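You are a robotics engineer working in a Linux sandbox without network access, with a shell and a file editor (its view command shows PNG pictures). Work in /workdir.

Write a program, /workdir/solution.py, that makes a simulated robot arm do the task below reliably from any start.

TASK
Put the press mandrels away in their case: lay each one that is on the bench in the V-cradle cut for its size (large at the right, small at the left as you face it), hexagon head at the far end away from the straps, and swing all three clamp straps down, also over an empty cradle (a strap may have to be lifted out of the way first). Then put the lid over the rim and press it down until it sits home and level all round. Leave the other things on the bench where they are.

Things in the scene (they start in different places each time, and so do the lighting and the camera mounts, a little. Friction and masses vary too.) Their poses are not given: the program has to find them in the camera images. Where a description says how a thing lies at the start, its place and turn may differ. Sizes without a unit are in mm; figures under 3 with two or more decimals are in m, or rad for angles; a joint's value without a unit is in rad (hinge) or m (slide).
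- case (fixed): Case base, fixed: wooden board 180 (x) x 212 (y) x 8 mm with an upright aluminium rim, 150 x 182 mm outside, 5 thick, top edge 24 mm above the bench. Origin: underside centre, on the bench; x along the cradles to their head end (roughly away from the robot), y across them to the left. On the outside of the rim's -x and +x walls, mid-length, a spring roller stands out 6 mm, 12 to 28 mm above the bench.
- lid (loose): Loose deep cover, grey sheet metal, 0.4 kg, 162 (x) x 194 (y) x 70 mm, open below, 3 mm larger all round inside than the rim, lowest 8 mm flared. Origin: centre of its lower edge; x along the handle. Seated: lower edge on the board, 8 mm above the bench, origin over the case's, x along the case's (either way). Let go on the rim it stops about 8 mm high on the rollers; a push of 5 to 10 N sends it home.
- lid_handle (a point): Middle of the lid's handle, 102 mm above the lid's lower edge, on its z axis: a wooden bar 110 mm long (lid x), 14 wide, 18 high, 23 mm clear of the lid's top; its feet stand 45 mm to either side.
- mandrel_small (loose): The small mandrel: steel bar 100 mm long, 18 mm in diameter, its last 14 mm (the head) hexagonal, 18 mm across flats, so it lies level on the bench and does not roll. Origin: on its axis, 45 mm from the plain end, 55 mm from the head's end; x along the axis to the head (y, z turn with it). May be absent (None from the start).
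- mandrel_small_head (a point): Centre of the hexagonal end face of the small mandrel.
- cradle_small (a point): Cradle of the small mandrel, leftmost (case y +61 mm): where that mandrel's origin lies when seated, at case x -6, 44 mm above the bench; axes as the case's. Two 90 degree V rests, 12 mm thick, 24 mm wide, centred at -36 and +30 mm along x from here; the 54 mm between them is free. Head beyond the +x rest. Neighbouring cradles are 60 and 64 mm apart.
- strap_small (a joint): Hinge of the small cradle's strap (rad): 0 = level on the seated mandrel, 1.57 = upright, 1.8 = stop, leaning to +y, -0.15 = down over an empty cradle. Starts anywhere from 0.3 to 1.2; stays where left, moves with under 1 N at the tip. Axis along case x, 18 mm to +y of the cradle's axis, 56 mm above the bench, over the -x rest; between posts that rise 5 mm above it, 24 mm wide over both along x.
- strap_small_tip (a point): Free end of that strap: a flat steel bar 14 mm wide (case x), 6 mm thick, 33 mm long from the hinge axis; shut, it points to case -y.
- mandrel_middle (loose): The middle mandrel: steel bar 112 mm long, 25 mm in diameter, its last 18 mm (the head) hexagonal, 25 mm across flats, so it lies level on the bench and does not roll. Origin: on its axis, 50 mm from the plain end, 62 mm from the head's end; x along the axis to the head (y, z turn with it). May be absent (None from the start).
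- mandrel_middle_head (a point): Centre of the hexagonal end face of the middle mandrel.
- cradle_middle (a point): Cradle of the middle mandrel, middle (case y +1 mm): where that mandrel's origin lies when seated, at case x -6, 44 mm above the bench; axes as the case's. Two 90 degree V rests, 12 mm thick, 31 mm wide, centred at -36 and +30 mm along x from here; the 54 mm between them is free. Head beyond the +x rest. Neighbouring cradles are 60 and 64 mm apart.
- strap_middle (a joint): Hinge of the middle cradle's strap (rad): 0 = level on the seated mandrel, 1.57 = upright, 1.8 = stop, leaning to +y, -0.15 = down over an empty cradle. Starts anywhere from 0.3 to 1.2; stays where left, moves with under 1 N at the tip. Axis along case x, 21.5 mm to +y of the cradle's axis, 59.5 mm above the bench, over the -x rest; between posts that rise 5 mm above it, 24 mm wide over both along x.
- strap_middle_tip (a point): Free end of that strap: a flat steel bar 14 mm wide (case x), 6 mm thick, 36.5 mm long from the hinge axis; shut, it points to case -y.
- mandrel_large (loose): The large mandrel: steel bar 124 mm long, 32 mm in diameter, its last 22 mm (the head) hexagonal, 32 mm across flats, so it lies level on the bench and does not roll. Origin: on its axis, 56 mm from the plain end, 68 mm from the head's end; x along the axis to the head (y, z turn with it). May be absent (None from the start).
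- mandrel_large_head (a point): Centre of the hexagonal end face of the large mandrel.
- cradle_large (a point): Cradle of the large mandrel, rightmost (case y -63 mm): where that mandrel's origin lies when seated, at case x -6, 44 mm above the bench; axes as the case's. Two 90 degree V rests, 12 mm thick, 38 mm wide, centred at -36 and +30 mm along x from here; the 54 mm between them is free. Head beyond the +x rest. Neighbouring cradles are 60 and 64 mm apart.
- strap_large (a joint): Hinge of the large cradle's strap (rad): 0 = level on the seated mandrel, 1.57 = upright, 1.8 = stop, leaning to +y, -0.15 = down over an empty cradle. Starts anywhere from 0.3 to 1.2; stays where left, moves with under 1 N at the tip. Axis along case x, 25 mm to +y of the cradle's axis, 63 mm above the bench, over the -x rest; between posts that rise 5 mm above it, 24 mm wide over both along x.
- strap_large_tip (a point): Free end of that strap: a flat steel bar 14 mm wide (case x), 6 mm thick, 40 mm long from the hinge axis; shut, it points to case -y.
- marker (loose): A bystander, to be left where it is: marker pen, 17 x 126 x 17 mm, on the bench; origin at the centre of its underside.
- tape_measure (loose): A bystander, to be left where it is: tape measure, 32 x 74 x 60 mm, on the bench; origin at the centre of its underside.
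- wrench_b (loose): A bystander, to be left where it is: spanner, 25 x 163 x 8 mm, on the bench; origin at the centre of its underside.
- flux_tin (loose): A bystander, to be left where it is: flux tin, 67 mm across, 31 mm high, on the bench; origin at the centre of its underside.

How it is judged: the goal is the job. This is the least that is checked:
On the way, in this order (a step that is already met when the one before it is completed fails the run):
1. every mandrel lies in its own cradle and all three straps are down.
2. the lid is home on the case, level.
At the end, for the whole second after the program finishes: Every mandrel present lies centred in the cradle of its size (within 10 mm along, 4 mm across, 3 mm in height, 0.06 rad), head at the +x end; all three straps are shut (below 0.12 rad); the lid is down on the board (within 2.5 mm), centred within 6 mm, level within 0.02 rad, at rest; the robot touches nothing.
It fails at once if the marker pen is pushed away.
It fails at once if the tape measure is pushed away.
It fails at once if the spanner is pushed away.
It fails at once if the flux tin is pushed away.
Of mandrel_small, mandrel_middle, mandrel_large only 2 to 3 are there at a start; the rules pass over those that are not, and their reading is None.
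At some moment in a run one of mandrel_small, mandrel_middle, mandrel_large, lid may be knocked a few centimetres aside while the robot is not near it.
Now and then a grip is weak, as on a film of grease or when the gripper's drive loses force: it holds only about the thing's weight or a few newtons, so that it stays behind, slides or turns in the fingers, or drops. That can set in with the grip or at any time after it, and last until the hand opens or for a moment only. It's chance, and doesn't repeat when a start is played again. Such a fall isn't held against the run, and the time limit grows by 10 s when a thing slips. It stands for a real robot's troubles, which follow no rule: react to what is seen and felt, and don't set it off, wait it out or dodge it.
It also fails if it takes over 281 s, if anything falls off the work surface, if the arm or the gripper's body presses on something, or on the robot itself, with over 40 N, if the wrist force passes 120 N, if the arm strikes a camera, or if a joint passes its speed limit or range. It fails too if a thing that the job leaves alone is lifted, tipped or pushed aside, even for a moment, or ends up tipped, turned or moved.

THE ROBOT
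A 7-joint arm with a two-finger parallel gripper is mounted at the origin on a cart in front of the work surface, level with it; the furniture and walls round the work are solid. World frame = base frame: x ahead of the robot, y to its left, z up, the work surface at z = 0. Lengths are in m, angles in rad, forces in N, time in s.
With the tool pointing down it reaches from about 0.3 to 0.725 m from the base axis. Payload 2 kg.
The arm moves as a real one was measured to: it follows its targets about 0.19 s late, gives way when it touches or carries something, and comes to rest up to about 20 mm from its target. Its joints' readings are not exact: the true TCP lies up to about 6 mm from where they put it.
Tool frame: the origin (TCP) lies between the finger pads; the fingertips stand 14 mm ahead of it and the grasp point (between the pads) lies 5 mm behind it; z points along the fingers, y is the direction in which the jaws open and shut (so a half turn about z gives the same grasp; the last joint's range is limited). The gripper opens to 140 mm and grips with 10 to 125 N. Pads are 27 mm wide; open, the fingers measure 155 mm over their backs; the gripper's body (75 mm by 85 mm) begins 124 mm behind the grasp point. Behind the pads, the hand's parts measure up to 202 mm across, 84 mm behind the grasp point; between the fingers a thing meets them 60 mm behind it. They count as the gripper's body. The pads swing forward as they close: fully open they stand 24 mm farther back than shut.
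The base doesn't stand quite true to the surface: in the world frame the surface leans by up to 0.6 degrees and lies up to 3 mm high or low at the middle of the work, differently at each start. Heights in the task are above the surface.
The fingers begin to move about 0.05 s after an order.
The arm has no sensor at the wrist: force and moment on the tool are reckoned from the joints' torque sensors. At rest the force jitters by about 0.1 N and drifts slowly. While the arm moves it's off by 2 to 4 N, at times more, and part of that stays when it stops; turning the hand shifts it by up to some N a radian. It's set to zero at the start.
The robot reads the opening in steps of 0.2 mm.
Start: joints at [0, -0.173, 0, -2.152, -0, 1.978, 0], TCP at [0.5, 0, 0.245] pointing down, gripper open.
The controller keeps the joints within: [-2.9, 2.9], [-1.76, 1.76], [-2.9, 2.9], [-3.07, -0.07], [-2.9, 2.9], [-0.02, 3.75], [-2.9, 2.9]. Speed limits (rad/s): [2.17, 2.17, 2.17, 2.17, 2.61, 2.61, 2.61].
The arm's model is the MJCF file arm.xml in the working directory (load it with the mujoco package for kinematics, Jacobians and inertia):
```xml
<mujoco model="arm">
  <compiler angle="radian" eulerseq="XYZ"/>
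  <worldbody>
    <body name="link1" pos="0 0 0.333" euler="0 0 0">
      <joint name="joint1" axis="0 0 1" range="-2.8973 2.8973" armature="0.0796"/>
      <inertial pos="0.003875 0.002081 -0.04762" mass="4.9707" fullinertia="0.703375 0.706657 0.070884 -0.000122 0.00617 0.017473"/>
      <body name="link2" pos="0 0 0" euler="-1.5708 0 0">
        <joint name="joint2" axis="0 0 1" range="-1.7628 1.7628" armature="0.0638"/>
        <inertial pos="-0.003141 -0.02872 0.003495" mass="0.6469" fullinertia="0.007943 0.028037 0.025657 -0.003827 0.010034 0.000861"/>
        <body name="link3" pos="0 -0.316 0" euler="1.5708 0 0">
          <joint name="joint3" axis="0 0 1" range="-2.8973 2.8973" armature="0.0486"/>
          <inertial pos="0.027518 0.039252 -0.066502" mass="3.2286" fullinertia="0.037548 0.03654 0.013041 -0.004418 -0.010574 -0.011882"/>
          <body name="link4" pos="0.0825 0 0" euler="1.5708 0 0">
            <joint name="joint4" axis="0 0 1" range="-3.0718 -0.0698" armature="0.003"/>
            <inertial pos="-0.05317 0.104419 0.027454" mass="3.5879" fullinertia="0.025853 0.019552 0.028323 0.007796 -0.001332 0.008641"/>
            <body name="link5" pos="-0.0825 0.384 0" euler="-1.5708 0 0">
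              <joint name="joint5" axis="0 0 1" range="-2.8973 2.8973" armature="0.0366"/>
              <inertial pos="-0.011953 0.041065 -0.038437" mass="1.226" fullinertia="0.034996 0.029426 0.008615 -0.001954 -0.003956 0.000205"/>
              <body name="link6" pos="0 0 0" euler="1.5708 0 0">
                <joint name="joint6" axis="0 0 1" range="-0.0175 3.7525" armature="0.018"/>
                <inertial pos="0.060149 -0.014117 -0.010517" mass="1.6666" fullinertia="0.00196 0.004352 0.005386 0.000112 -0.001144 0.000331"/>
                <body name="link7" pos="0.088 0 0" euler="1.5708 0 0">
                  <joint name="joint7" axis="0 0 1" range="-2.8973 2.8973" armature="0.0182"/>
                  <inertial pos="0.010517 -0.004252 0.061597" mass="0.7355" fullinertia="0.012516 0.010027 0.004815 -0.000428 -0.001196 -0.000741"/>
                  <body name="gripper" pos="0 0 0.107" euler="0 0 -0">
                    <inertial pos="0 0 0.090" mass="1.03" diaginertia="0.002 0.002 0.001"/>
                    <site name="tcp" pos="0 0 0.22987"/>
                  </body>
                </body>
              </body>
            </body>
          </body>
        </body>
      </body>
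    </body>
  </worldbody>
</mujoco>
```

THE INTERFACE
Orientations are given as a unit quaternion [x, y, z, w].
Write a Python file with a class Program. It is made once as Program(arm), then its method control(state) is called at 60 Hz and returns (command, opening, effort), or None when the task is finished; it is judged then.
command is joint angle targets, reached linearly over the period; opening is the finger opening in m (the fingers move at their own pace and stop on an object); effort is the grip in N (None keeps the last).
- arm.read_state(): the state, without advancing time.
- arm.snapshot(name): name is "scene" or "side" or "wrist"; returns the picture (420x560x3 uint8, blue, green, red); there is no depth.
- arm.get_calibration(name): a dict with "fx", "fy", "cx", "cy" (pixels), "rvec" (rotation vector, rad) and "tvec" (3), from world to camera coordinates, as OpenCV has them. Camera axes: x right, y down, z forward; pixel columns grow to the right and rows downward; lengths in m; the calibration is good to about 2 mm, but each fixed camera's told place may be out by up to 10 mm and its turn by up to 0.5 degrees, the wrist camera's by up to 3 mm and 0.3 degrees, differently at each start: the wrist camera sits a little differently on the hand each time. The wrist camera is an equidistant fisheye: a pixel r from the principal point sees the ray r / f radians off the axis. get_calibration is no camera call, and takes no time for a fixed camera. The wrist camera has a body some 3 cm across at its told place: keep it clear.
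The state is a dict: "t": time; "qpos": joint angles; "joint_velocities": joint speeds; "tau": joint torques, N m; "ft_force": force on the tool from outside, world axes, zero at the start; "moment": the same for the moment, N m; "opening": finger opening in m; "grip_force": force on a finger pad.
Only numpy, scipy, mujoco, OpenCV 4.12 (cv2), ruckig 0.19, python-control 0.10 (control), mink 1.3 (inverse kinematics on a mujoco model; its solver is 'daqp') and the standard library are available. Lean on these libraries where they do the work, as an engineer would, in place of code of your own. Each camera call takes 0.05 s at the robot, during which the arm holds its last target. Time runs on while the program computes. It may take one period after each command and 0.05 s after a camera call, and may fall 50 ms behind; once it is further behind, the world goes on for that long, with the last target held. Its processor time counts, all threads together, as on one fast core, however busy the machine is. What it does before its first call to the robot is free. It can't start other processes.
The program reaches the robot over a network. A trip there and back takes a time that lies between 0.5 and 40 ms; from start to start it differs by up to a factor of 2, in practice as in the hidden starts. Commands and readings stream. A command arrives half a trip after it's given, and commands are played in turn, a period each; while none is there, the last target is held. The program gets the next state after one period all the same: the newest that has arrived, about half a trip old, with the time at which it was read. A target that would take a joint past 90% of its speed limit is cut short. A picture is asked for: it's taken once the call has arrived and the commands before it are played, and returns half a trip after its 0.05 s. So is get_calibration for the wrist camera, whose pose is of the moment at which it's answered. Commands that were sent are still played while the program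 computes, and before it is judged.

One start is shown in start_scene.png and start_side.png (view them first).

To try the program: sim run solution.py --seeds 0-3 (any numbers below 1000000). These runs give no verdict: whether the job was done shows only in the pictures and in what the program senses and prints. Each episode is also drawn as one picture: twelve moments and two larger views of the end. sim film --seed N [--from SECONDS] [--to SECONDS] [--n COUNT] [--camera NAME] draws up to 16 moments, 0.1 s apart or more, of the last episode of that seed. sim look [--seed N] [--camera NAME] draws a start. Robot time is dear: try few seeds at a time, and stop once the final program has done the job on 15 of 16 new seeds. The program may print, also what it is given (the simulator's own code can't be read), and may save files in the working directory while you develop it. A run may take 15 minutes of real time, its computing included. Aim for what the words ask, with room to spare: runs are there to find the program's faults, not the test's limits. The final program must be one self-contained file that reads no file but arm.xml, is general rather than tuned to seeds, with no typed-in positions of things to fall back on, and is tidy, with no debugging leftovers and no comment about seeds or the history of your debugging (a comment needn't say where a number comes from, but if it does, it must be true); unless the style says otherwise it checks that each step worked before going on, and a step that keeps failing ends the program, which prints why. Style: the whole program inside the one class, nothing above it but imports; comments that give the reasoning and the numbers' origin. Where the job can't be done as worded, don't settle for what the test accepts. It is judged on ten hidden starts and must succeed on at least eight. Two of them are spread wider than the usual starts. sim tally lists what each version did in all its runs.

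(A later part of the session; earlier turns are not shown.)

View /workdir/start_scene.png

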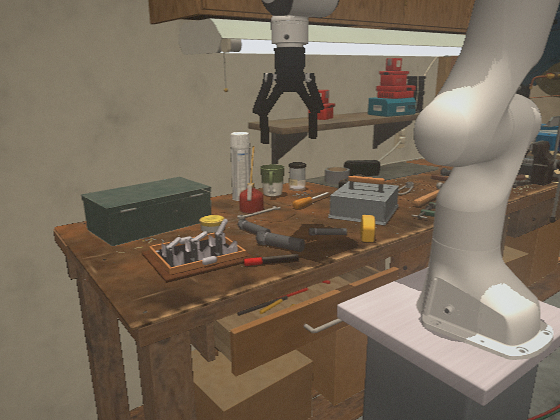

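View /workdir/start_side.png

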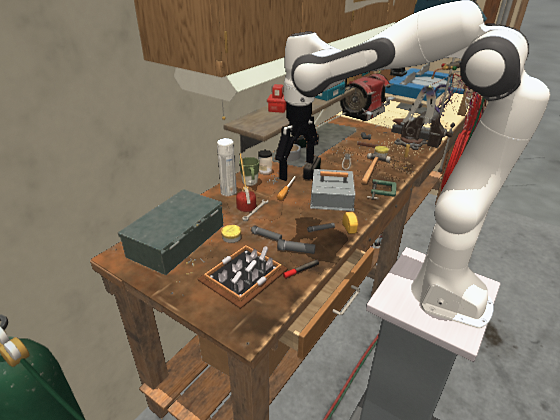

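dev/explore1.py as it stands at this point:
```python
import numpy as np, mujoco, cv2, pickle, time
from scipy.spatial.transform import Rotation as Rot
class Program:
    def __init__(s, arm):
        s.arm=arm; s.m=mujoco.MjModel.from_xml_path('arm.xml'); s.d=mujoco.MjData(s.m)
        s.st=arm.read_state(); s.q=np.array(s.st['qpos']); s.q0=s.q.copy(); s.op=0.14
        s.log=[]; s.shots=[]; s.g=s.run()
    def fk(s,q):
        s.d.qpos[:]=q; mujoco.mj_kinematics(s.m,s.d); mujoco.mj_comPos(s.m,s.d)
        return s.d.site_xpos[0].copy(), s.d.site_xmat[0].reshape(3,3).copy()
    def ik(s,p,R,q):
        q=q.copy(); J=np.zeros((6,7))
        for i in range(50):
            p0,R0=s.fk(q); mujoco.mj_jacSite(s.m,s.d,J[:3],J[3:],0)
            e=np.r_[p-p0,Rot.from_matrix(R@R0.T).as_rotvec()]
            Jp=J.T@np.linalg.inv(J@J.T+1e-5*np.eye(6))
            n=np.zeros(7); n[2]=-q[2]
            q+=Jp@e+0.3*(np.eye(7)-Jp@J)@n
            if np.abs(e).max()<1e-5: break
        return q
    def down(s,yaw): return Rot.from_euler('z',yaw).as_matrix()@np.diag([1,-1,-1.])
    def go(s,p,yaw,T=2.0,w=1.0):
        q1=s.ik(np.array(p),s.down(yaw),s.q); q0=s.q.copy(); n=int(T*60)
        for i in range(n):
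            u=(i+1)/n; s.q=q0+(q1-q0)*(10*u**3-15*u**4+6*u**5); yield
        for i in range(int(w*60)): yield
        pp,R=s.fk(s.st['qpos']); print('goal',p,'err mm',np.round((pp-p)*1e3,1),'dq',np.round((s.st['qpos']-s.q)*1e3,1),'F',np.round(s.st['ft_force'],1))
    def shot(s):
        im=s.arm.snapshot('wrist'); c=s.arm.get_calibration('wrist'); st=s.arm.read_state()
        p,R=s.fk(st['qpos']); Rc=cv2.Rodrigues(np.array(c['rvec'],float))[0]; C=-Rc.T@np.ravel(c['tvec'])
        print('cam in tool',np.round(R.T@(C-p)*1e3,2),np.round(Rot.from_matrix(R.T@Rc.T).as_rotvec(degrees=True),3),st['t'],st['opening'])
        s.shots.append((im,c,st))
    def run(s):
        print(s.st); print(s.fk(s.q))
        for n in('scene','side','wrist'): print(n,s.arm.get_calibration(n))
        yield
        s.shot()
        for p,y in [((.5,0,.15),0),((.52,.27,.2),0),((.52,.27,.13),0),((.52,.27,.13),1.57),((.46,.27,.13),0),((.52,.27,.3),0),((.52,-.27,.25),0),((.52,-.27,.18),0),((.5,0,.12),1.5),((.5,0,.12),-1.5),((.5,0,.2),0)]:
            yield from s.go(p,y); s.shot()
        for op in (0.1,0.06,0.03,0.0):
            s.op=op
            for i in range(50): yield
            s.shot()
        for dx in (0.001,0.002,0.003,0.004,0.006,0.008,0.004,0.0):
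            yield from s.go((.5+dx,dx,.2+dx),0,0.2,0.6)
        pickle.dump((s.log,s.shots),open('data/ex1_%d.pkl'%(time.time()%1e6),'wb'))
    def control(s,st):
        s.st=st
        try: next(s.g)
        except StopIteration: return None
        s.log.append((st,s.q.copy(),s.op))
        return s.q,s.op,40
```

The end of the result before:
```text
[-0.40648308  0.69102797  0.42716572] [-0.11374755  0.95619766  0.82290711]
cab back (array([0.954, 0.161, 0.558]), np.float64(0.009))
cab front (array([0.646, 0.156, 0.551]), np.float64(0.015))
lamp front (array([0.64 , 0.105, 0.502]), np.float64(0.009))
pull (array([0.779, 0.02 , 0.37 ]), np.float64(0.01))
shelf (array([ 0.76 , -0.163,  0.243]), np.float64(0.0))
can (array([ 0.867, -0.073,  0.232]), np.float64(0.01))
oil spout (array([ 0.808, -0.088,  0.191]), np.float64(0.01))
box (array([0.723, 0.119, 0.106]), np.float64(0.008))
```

```bash
cd /workdir; python - <<'EOF'
s=open('dev/explore1.py').read()
a=s.index("    def go("); b=s.index("    def shot")
s=s[:a]+'''    def go(s,p,yaw,T=2.0,w=0.7):
        p=np.array(p); n=int(T*60)
        for i in range(n):
            u=(i+1)/n; u=(10*u**3-15*u**4+6*u**5); s.q=s.ik(s.p+(p-s.p)*u,s.down(s.yaw+(yaw-s.yaw)*u),s.q); yield
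        s.p=p; s.yaw=yaw
        for i in range(int(w*60)): yield
        pp,R=s.fk(s.st['qpos']); print('goal',p,'err mm',np.round((pp-p)*1e3,1),'dq',np.round((s.st['qpos']-s.q)*1e3,1),'F',np.round(s.st['ft_force'],1))
'''+s[b:]
a=s.index("    def run("); b=s.index("    def control")
s=s[:a]+'''    def run(s):
        s.p=np.array([.5,0,.245]); s.yaw=0; name='data/ex2_%d.pkl'%(time.time()%1e6)
        yield
        s.shot()
        for p,y in [((.52,0,.12),0),((.52,.3,.14),0),((.52,.3,.12),1.57),((.47,.3,.12),-1.2),((.48,.3,.13),0),((.48,0,.2),0),((.5,-.28,.2),0),((.5,-.28,.14),1.5),((.5,0,.2),0),((.5,0,.06),0)]:
            yield from s.go(p,y,2.5); s.shot()
        for op in (0.06,0.03,0.0):
            s.op=op
            for i in range(60): yield
            s.shot(); s.shots.append((s.arm.snapshot('scene'),s.arm.get_calibration('scene'),s.st))
        for dx in (0.002,0.004,0.008,0.012,0.008,0.004,0.0):
            yield from s.go((.5+dx,dx,.06+dx),0,0.2,0.5)
        pickle.dump((s.log,s.shots),open(name,'wb'))
'''+s[b:]
open('dev/explore2.py','w').write(s)
EOF
time sim run dev/explore2.py --seeds 3; ls data; python -c "
import pickle,glob,cv2,numpy as np
log,sh=pickle.load(open(glob.glob('data/ex2*')[0],'rb'))
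I=[x[0] for x in sh]+[sh[0][0]*0]
cv2.imwrite('s.png',np.vstack([np.hstack(I[i:i+3]) for i in range(0,9,3)]))
cv2.imwrite('w.png',np.vstack([np.hstack(I[i:i+3]) for i in range(9,18,3)]))
"
```

View /workdir/s.png

View /workdir/w.png

```text
seed 3: ran (42.15 s, 0.05 s of it while the program computed)
  peaks (forces smoothed over 0.04 s; joint_speed as a share of its limit): {'wrist_N': 0.79, 'joint_speed': 0.79}
  printed:
    cam in tool [ -74.49  -25.05 -210.83] [-10.163  10.167 -89.645] 0.0667 0.139986
    goal [0.52 0.   0.12] err mm [-2.7  0.  -1.6] dq [  0.    7.   -0.    7.8   0.  -15.8  -0. ] F [-0.8 -1.1 -1.4]
    cam in tool [ -74.49  -25.05 -210.83] [-10.163  10.166 -89.645] 3.325 0.139986
    goal [0.52 0.3  0.14] err mm [ 0.  -2.  -5.8] dq [ -5.4  -8.8   2.3 -32.1   0.   38.5 -23.2] F [ 0.7 -0.7 -1.2]
    cam in tool [ -74.49  -25.04 -210.81] [-10.162  10.164 -89.645] 6.575 0.139986
    goal [0.52 0.3  0.12] err mm [-5.9 -4.1 -3.4] dq [ -3.5  -3.5   2.3 -11.2   0.   -6.7  21.1] F [-2.1  0.2 -0.9]
    cam in tool [ -74.49  -25.05 -210.83] [-10.162  10.167 -89.645] 9.825 0.139986
    goal [0.47 0.3  0.12] err mm [ 2.7 -1.1 -8.2] dq [ -6.6  34.5   2.3  29.   -0.  -17.3 -23.5] F [ 0.5 -1.7 -1.8]
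    cam in tool [ -74.49  -25.05 -210.82] [-10.162  10.167 -89.644] 13.075 0.139986
    goal [0.48 0.3  0.13] err mm [ -2.7   1.8 -10.4] dq [ 5.5 16.2 -0.3 -5.6  0.  14.5 24.9] F [ 0.6 -1.3 -1.5]
    cam in tool [ -74.49  -25.05 -210.82] [-10.162  10.166 -89.644] 16.3333 0.139986
    goal [0.48 0.   0.2 ] err mm [ 8.8  2.5 -8.3] dq [ 25.6  29.6 -21.8   7.8   0.1  27.5  24.2] F [ 0.1  0.5 -1.6]
    cam in tool [ -74.49  -25.05 -210.83] [-10.163  10.167 -89.646] 19.5833 0.139986
    goal [ 0.5  -0.28  0.2 ] err mm [ 0.   1.5 -6.6] dq [ 24.6  -9.5 -21.9 -33.    0.   37.6  23.5] F [-0.1 -0.  -1.1]
    cam in tool [ -74.49  -25.05 -210.83] [-10.163  10.166 -89.645] 22.8333 0.139986
    goal [ 0.5  -0.28  0.14] err mm [-3.4  2.7 -2.3] dq [ 24.3   7.7 -22.1   8.8   0.  -21.1  23.3] F [-1.8 -0.  -0.8]
    cam in tool [ -74.49  -25.05 -210.82] [-10.161  10.168 -89.644] 26.0917 0.139986
    goal [0.5 0.  0.2] err mm [ 9.2 -1.6 -8.4] dq [-10.   30.1   7.    9.6  -0.   26.5 -23. ] F [ 0.6 -0.4 -1.9]
    cam in tool [ -74.49  -25.04 -210.82] [-10.162  10.167 -89.643] 29.3417 0.139986
    goal [0.5  0.   0.06] err mm [-2.5 -1.4 -1.5] dq [-10.2   6.9   7.2   8.4  -0.  -16.4 -23. ] F [-0.2 -0.9 -0.7]
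    cam in tool [ -74.49  -25.05 -210.83] [-10.163  10.167 -89.645] 32.5917 0.139986
    cam in tool [ -74.49  -25.05 -210.83] [-10.163  10.167 -89.644] 33.6417 0.06006
    cam in tool [ -74.49  -25.05 -210.82] [-10.162  10.165 -89.645] 34.75 0.03003
    cam in tool [ -74.49  -25.05 -210.82] [-10.162  10.166 -89.645] 35.85 0.0
    goal [0.502 0.002 0.062] err mm [-4.4 -2.1 -3.5] dq [-11.3   5.9   6.8   0.5   0.   -9.3 -23.9] F [-0.4 -0.5 -0.9]
    goal [0.504 0.004 0.064] err mm [-6.4 -2.  -5.5] dq [-11.1   4.7   6.8  -7.5   0.1  -2.5 -23.7] F [ 0.1 -0.4 -0.6]
    goal [0.508 0.008 0.068] err mm [-4.6 -1.8 -5.6] dq [-10.3   2.2   6.5 -13.6   0.1  11.2 -23.4] F [-0.8 -1.  -1.8]
    goal [0.512 0.012 0.072] err mm [-2.6 -1.8 -5.3] dq [-10.2  -0.6   6.5 -19.5   0.1  24.9 -23.4] F [-0.2 -1.9 -1.6]
    goal [0.508 0.008 0.068] err mm [ 0.8 -0.3 -2.6] dq [ -3.9   4.8   3.1  -3.   -0.1  11.2 -15.6] F [ 0.4 -0.7 -0.5]
    goal [0.504 0.004 0.064] err mm [-0.   1.1 -2.1] dq [ 3.9  7.5 -1.7  4.9 -0.1 -2.5 -7.8] F [-0.2 -1.1  0. ]
    goal [0.5  0.   0.06] err mm [-2.1  2.5 -2.2] dq [ 11.8   9.7  -6.5  10.2  -0.1 -15.9   0.1] F [-0.  -1.4 -0.5]
seed 3 drawn, picture: /workdir/pics/film_2_3.png
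1 run
ex2_219079.pkl

real	0m48.115s
user	0m0.018s
sys	0m0.008s
```

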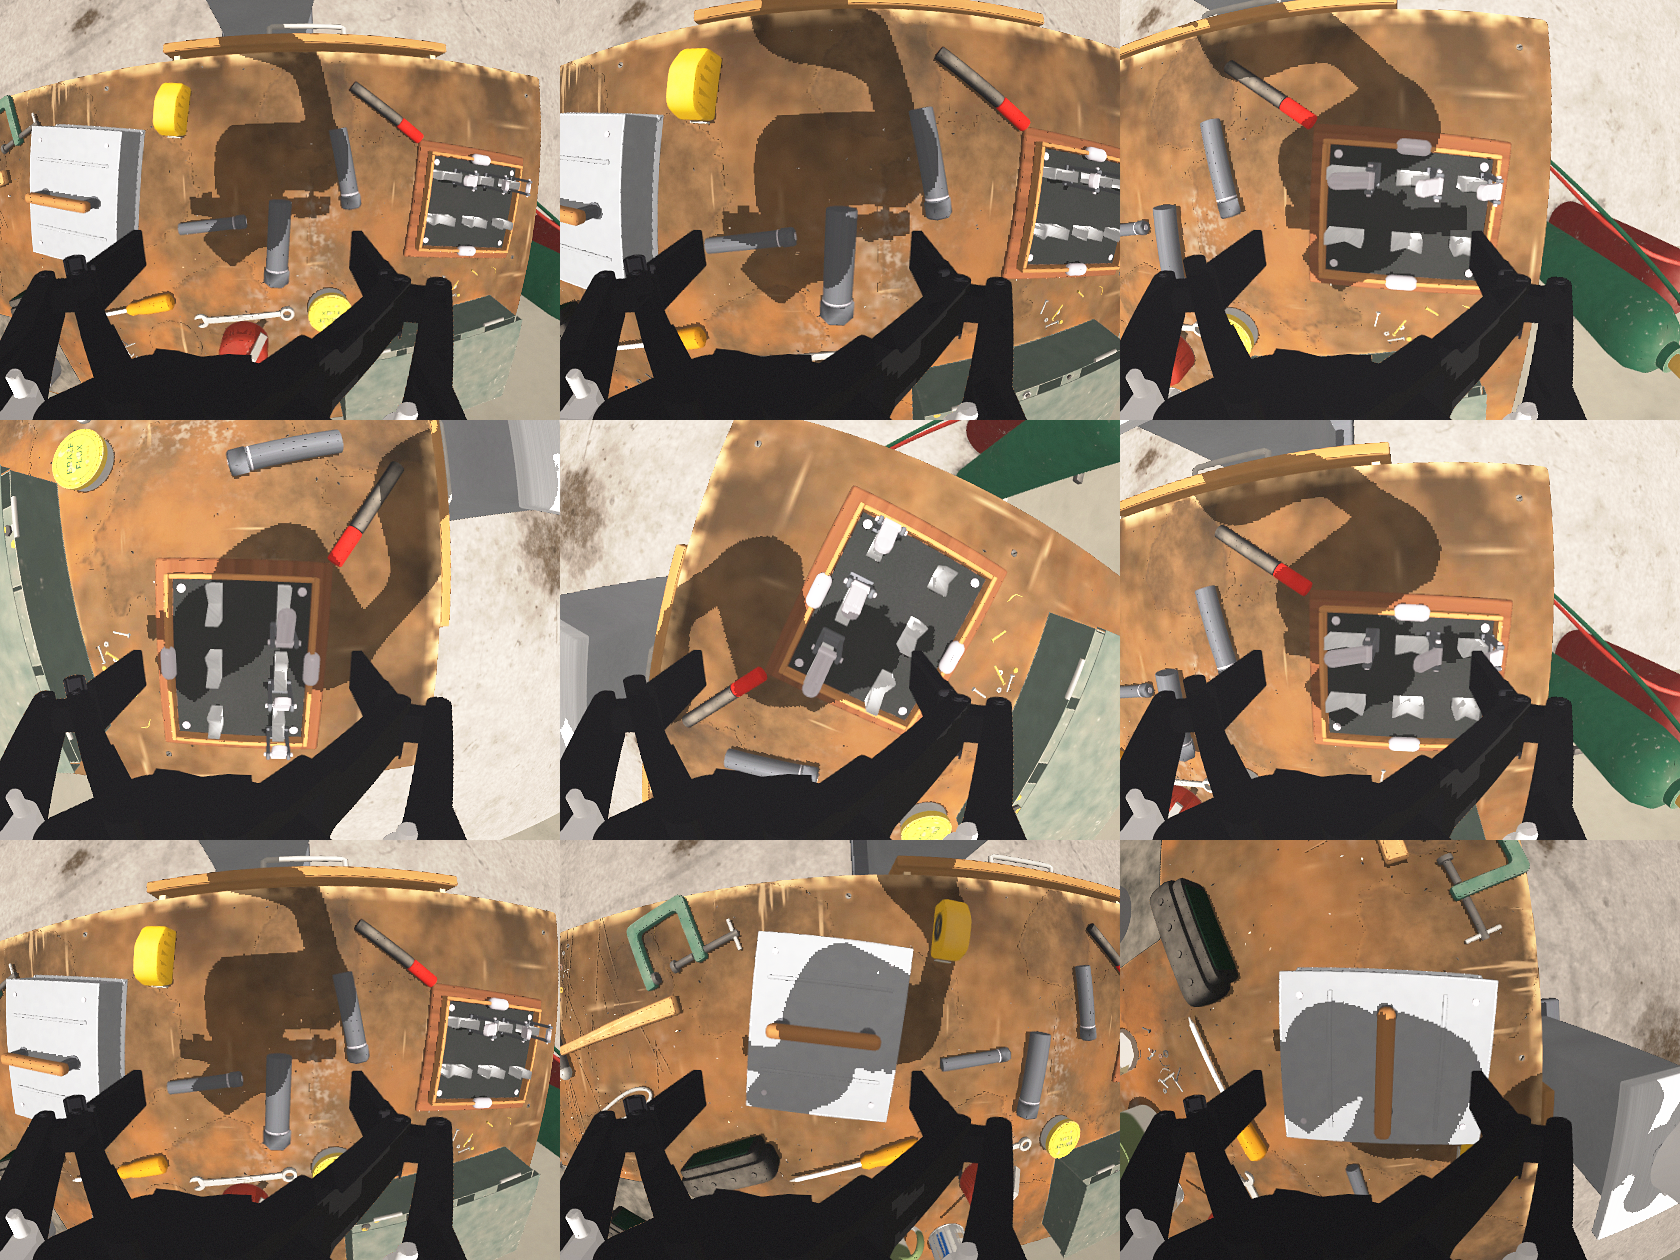

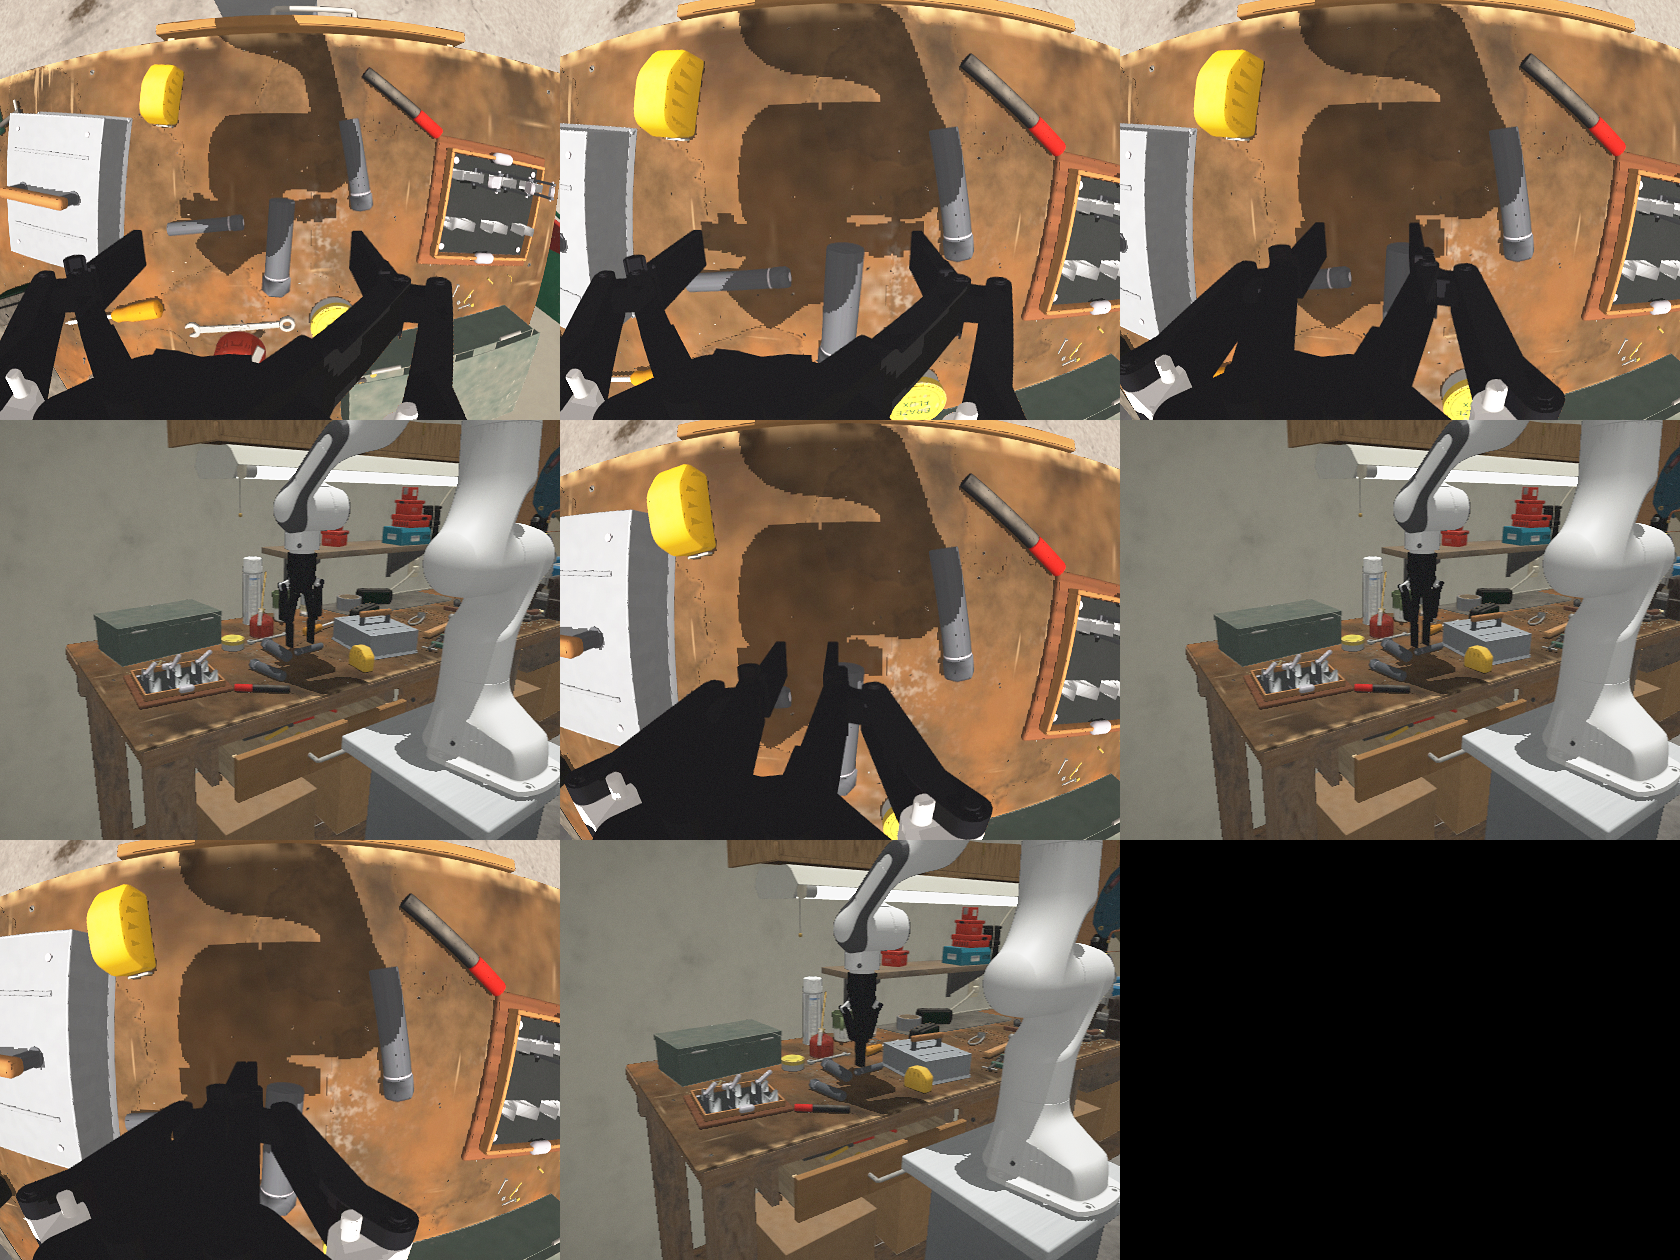

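```bash
cd /workdir; cat > dev/pl.py <<'EOF'
import pickle,glob,cv2,numpy as np
import matplotlib; matplotlib.use('Agg'); import matplotlib.pyplot as plt
log,sh=pickle.load(open(glob.glob('data/ex2*')[0],'rb'))
t=np.array([l[0]['t'] for l in log]); q=np.array([l[0]['qpos'] for l in log]); c=np.array([l[1] for l in log]); v=np.array([l[0]['joint_velocities'] for l in log]); F=np.array([l[0]['ft_force'] for l in log])
f,a=plt.subplots(8,1,figsize=(18,14))
for j in range(7):
    a[j].plot(t,(c[:,j]-q[:,j])*1e3); a[j].plot(t,v[:,j]*100); a[j].grid(); a[j].set_ylim(-120,120)
a[7].plot(t,F); plt.tight_layout(); plt.savefig('s.png',dpi=90)
cv2.imwrite('w.png',np.vstack([np.hstack([cv2.resize(sh[i][0][y:y+220,x:x+220],None,fx=4,fy=4,interpolation=cv2.INTER_CUBIC) for i,x,y in r]) for r in ([(2,180,100),(3,130,125)],[(4,215,70),(1,200,110)])]))
EOF
python dev/pl.py
```

View /workdir/s.png

View /workdir/w.png

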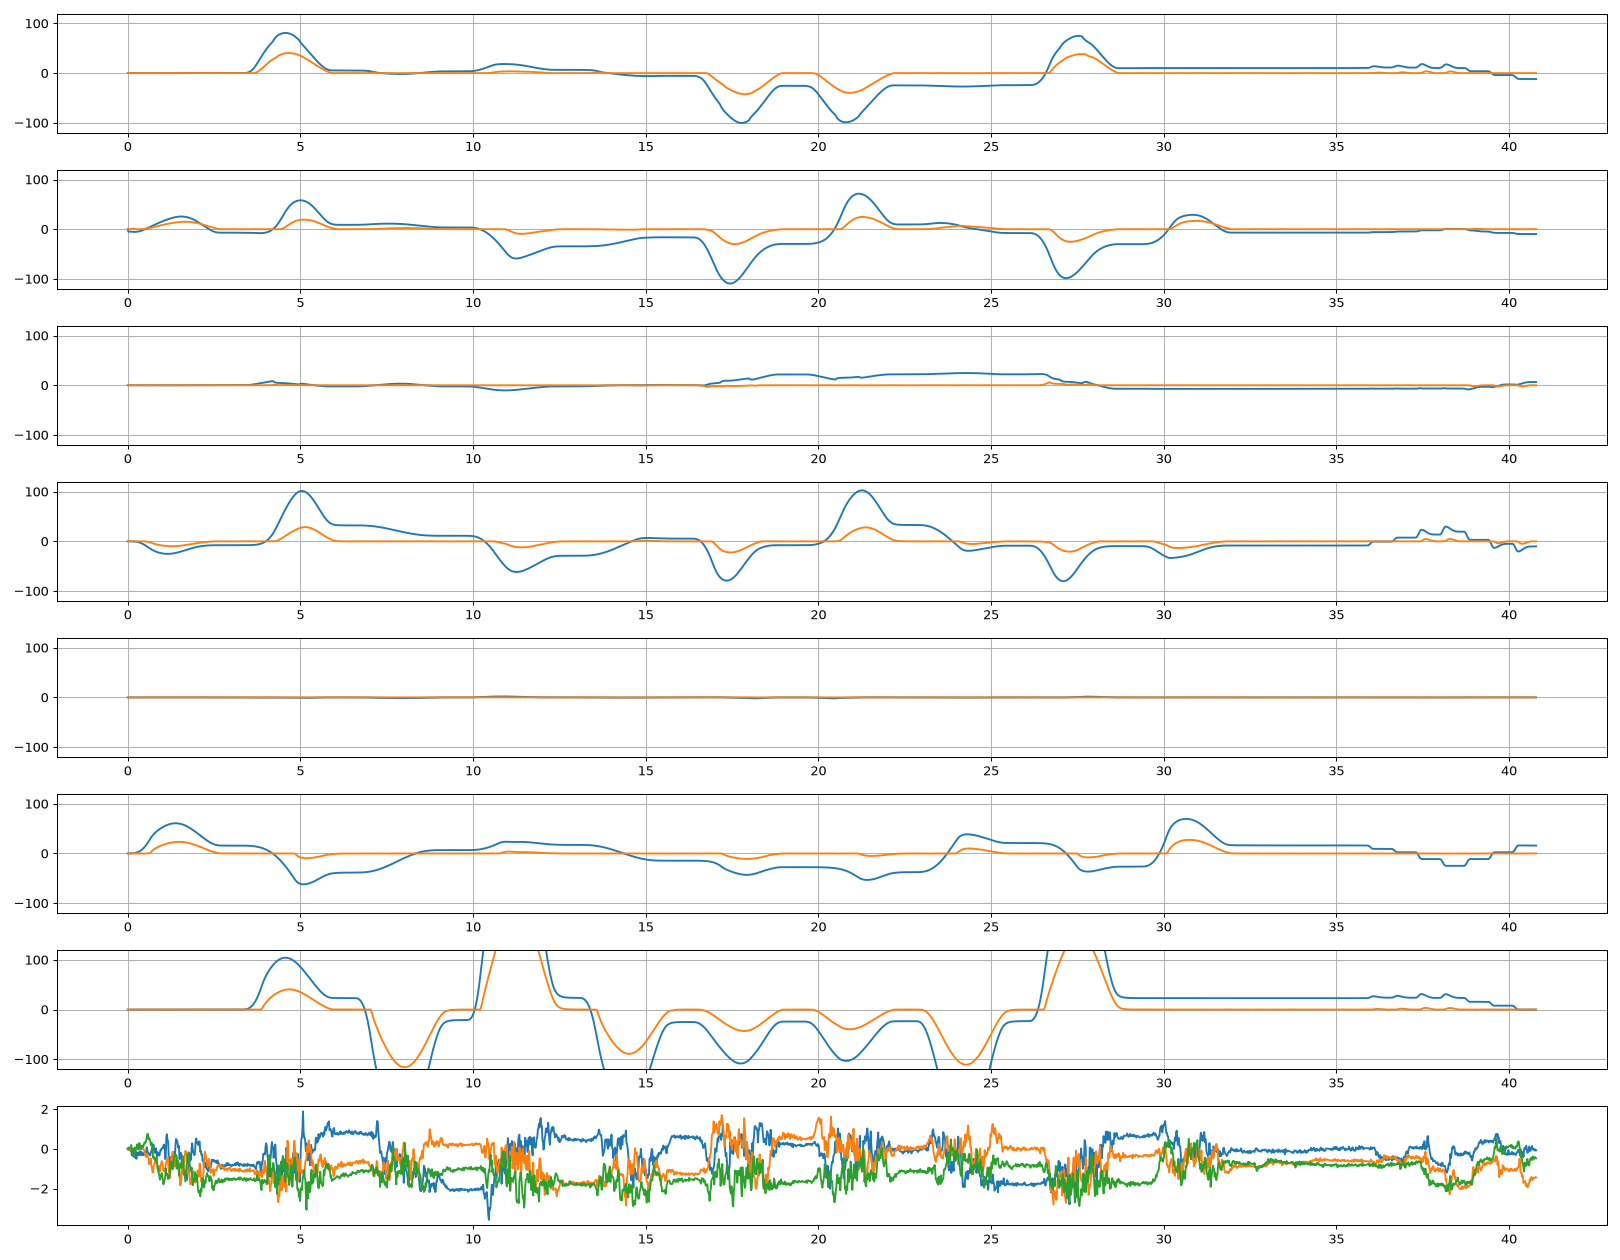

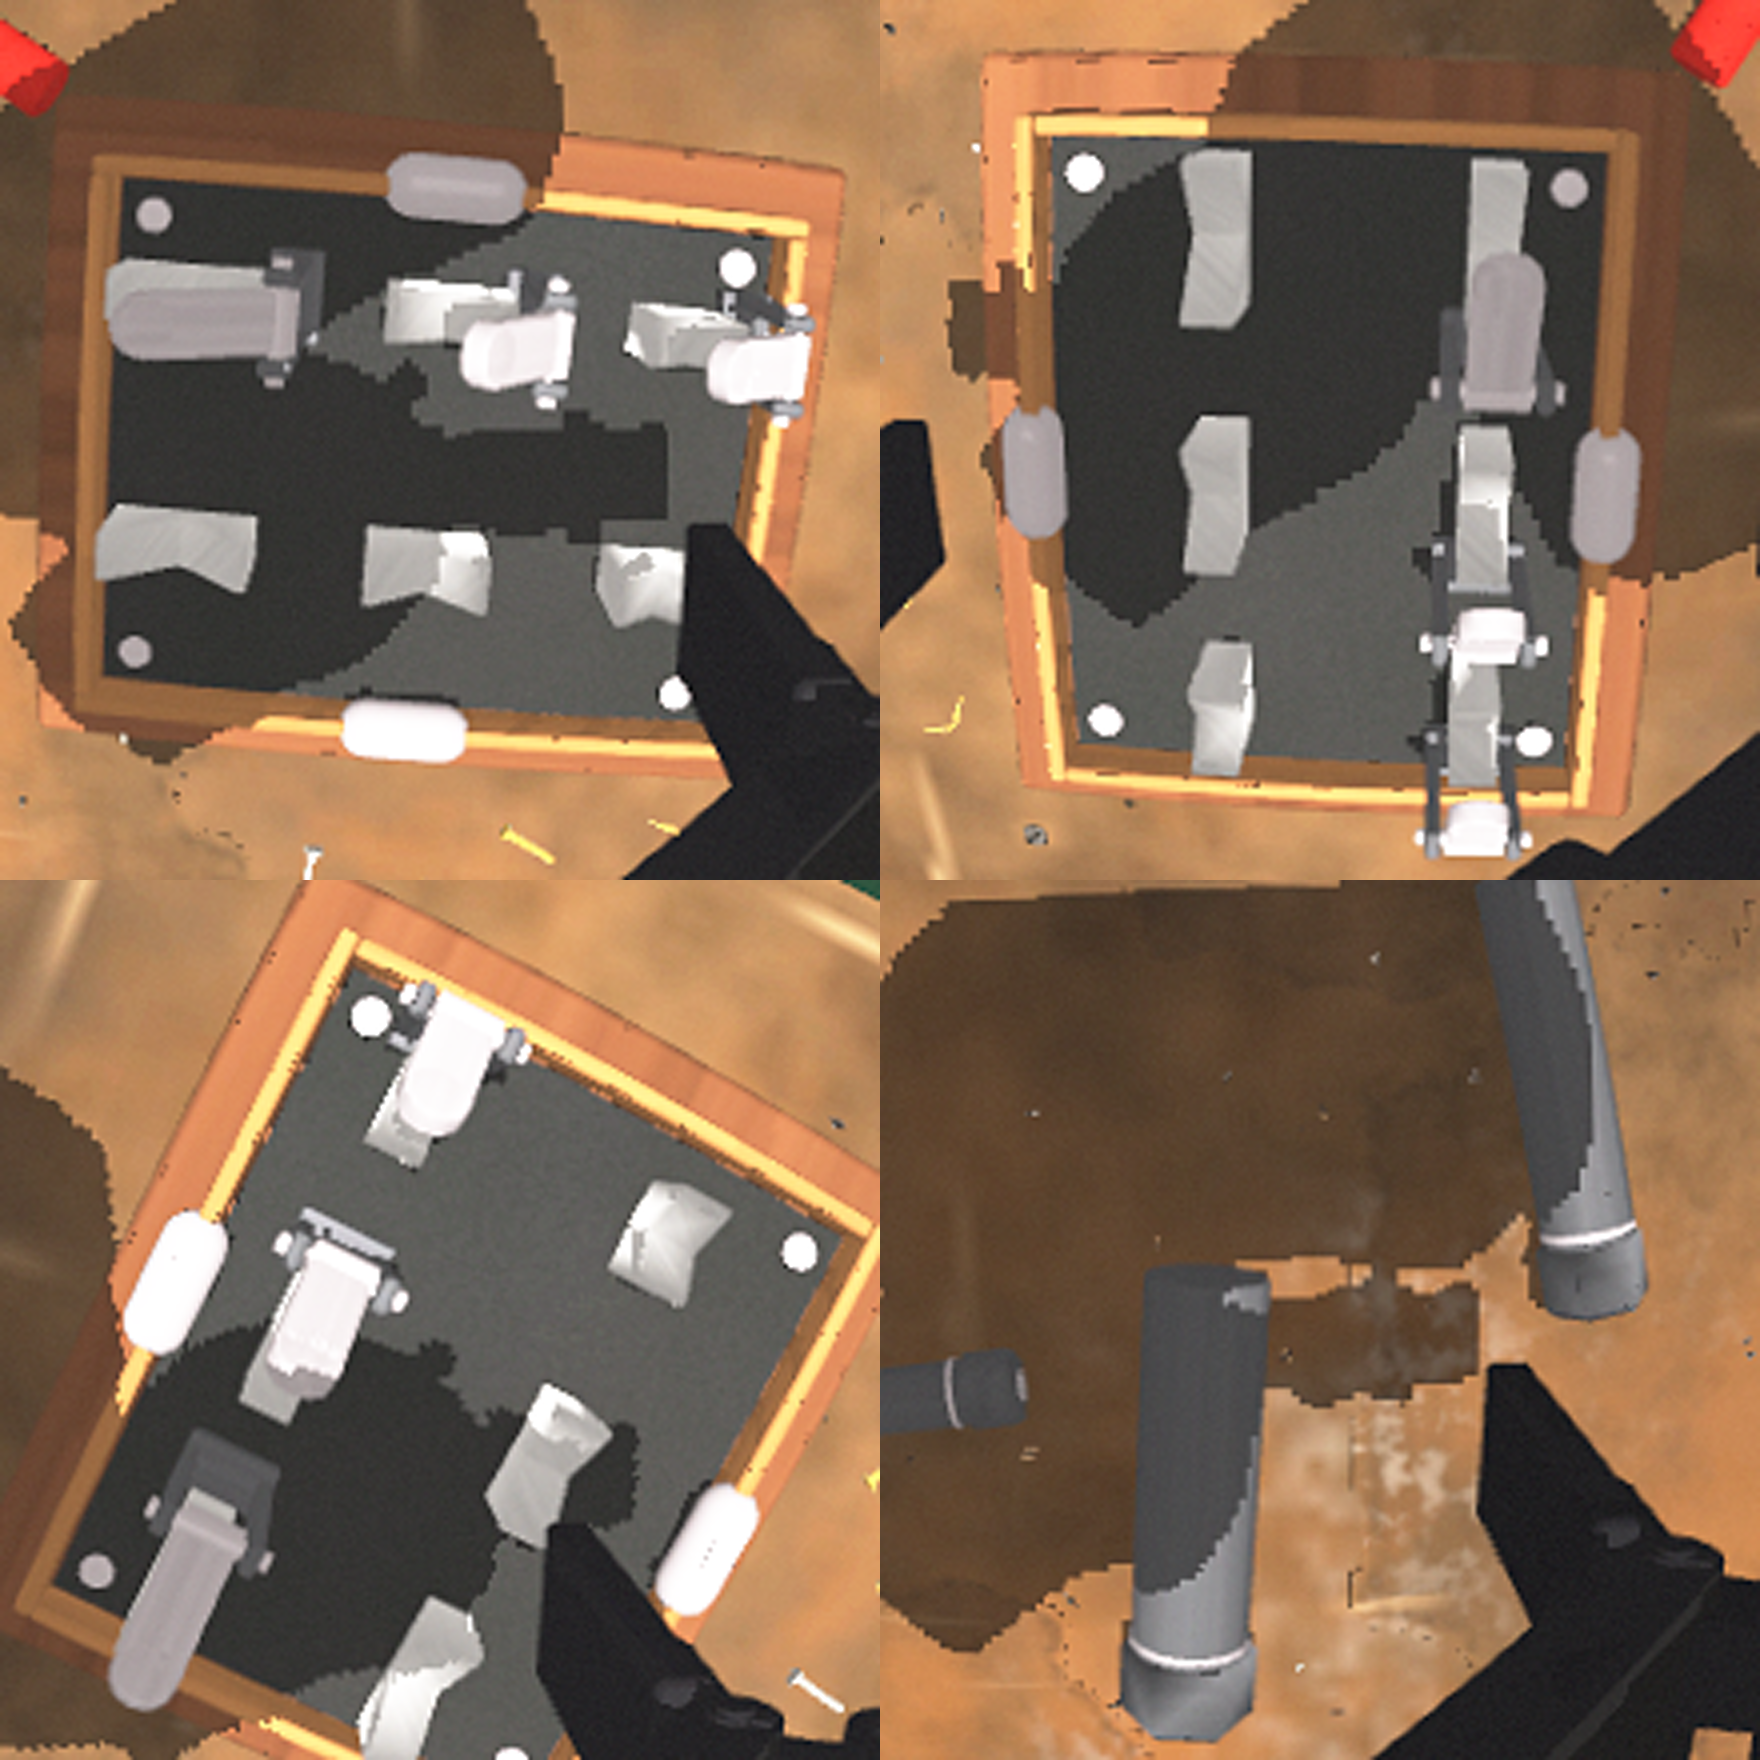

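```bash
cd /workdir; cat > dev/ident.py <<'EOF'
import pickle,glob,numpy as np,mujoco
from scipy.optimize import least_squares
from scipy.signal import savgol_filter
np.set_printoptions(precision=3,suppress=True,linewidth=150)
log,sh=pickle.load(open(glob.glob('data/ex2*')[0],'rb'))
t=np.array([l[0]['t'] for l in log]); q=np.array([l[0]['qpos'] for l in log]); c=np.array([l[1] for l in log]); v=np.array([l[0]['joint_velocities'] for l in log])
print(np.unique(np.round(np.diff(t),4),return_counts=True))
a=savgol_filter(v,11,2,deriv=1,delta=1/60,axis=0)
m=mujoco.MjModel.from_xml_path('arm.xml'); m.opt.gravity[:]=0; d=mujoco.MjData(m)
Js=[];Ma=[]
for i in range(len(t)):
    d.qpos[:]=q[i]; d.qvel[:]=v[i]; d.qacc[:]=a[i]; mujoco.mj_inverse(m,d); Ma.append(d.qfrc_inverse.copy())
    J=np.zeros((6,7)); mujoco.mj_jacSite(m,d,J[:3],J[3:],0); Js.append(J)
Js=np.array(Js);Ma=np.array(Ma)
def res(x,dl,show=False):
    Kq=x[:7];Dq=x[7:14];Kx=np.repeat(x[14:16],3);Dx=np.repeat(x[16:18],3);f=x[18:25];b=x[25:32];off=x[32]
    J=Js.copy(); 
    R=np.array([0,0,off]); J[:,:3]+=np.cross(J[:,3:],R,axisa=1,axisc=1)
    e=np.roll(c,dl,0)-q
    tau=Kq*e-Dq*v+np.einsum('nij,ni->nj',J,Kx*np.einsum('nij,nj->ni',J,e)-Dx*np.einsum('nij,nj->ni',J,v))
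    r=(tau-Ma-f*np.sign(v)-b)*(np.abs(v)>0.01)
    if show: print(np.sqrt((r**2).sum(0)/np.maximum(1,(np.abs(v)>0.01).sum(0))))
    return np.r_[r[5:].ravel(),(x[:25]-x0[:25])/x0[:25]*0.3, (x[14]-750)*1,b*.1]
x0=np.r_[40,30,50,25,35,25,10,4,6,5,5,3,2,1,750,15,37,2,[.5]*7,[0]*7,0.]
for dl in range(0,5):
    r=least_squares(res,x0,args=(dl,),x_scale='jac'); x=r.x; print(dl,r.cost,'\n',x[:7],x[7:14],x[14:18],'\n',x[18:25],x[25:]); res(x,dl,True)
EOF
python dev/ident.py
```

```bash
cd /workdir; mkdir -p data/look; for s in $(seq 6 41); do f=$(sim look --seed $s --camera wrist | sed 's/picture: //'); mv $f data/look/w_$s.png; done; for s in 0 1 2 3 4 5; do cp pics/look_$((2*s+1)).png data/look/w_$s.png; done; python -c "
import cv2,numpy as np
I=[cv2.resize(cv2.imread(f'data/look/w_{i}.png')[20:360],None,fx=.6,fy=.6,interpolation=cv2.INTER_AREA) for i in range(6,42)]
cv2.imwrite('w.png',np.vstack([np.hstack(I[i:i+6]) for i in range(0,36,6)]))
"
```

View /workdir/w.png

```text
(array([0.017, 0.017, 0.067, 0.067, 0.075, 0.117, 0.125]), array([ 794, 1586,    3,    5,    3,    2,    1]))
0 472.6732913161698 
 [-164.983  -46.698 -137.764   16.456   35.       8.304   -7.339] [-36.423 -12.265  75.473   3.888   3.      1.231  -1.918] [748.437  11.299 171.748   2.756] 
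 [-1.953  0.692 -1.734  0.969  0.5    0.277  0.121] [ 1.387 -2.093 -1.295  2.025 -0.     0.307  0.01   0.309]
[0.605 0.478 1.087 0.503 0.    0.114 0.094]
1 398.2573102127515 
 [-149.177  -38.796 -117.177   19.898   35.       8.465   -8.008] [-30.262  -9.214  66.488   4.637   3.      1.06   -1.904] [748.636  13.148 156.209   2.911] 
 [-1.716  0.806 -1.462  1.054  0.5    0.298  0.138] [ 1.258 -2.205 -1.119  2.033 -0.     0.299  0.008  0.304]
[0.586 0.457 0.939 0.441 0.    0.104 0.092]
2 331.49213372894036 
 [-127.539  -29.676  -95.99    23.541   35.       9.521   -8.149] [-23.702  -6.106  57.882   5.356   3.      1.021  -1.769] [748.812  15.053 140.311   3.01 ] 
 [-1.382  0.936 -1.165  1.145  0.5    0.342  0.167] [ 1.079 -2.334 -0.934  2.041  0.     0.284  0.006  0.297]
[0.557 0.437 0.801 0.383 0.    0.093 0.088]
3 269.6528466459119 
 [-99.136 -19.083 -73.596  27.296  35.     11.784  -7.099] [-16.916  -2.96   49.814   6.03    3.      1.122  -1.433] [748.977  16.804 124.067   3.015] 
 [-0.935  1.085 -0.842  1.24   0.5    0.413  0.22 ] [ 0.844 -2.485 -0.733  2.05   0.     0.257  0.003  0.29 ]
[0.515 0.417 0.671 0.329 0.    0.084 0.08 ]
4 211.3478499507857 
 [-64.768  -6.79  -49.506  30.98   35.     15.575  -3.658] [-10.335   0.182  42.416   6.626   3.      1.351  -0.786] [749.141  18.175 107.522   2.904] 
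 [-0.382  1.257 -0.494  1.337  0.5    0.516  0.318] [ 0.559 -2.658 -0.512  2.058 -0.     0.215  0.     0.281]
[0.456 0.395 0.551 0.279 0.    0.076 0.066]
```

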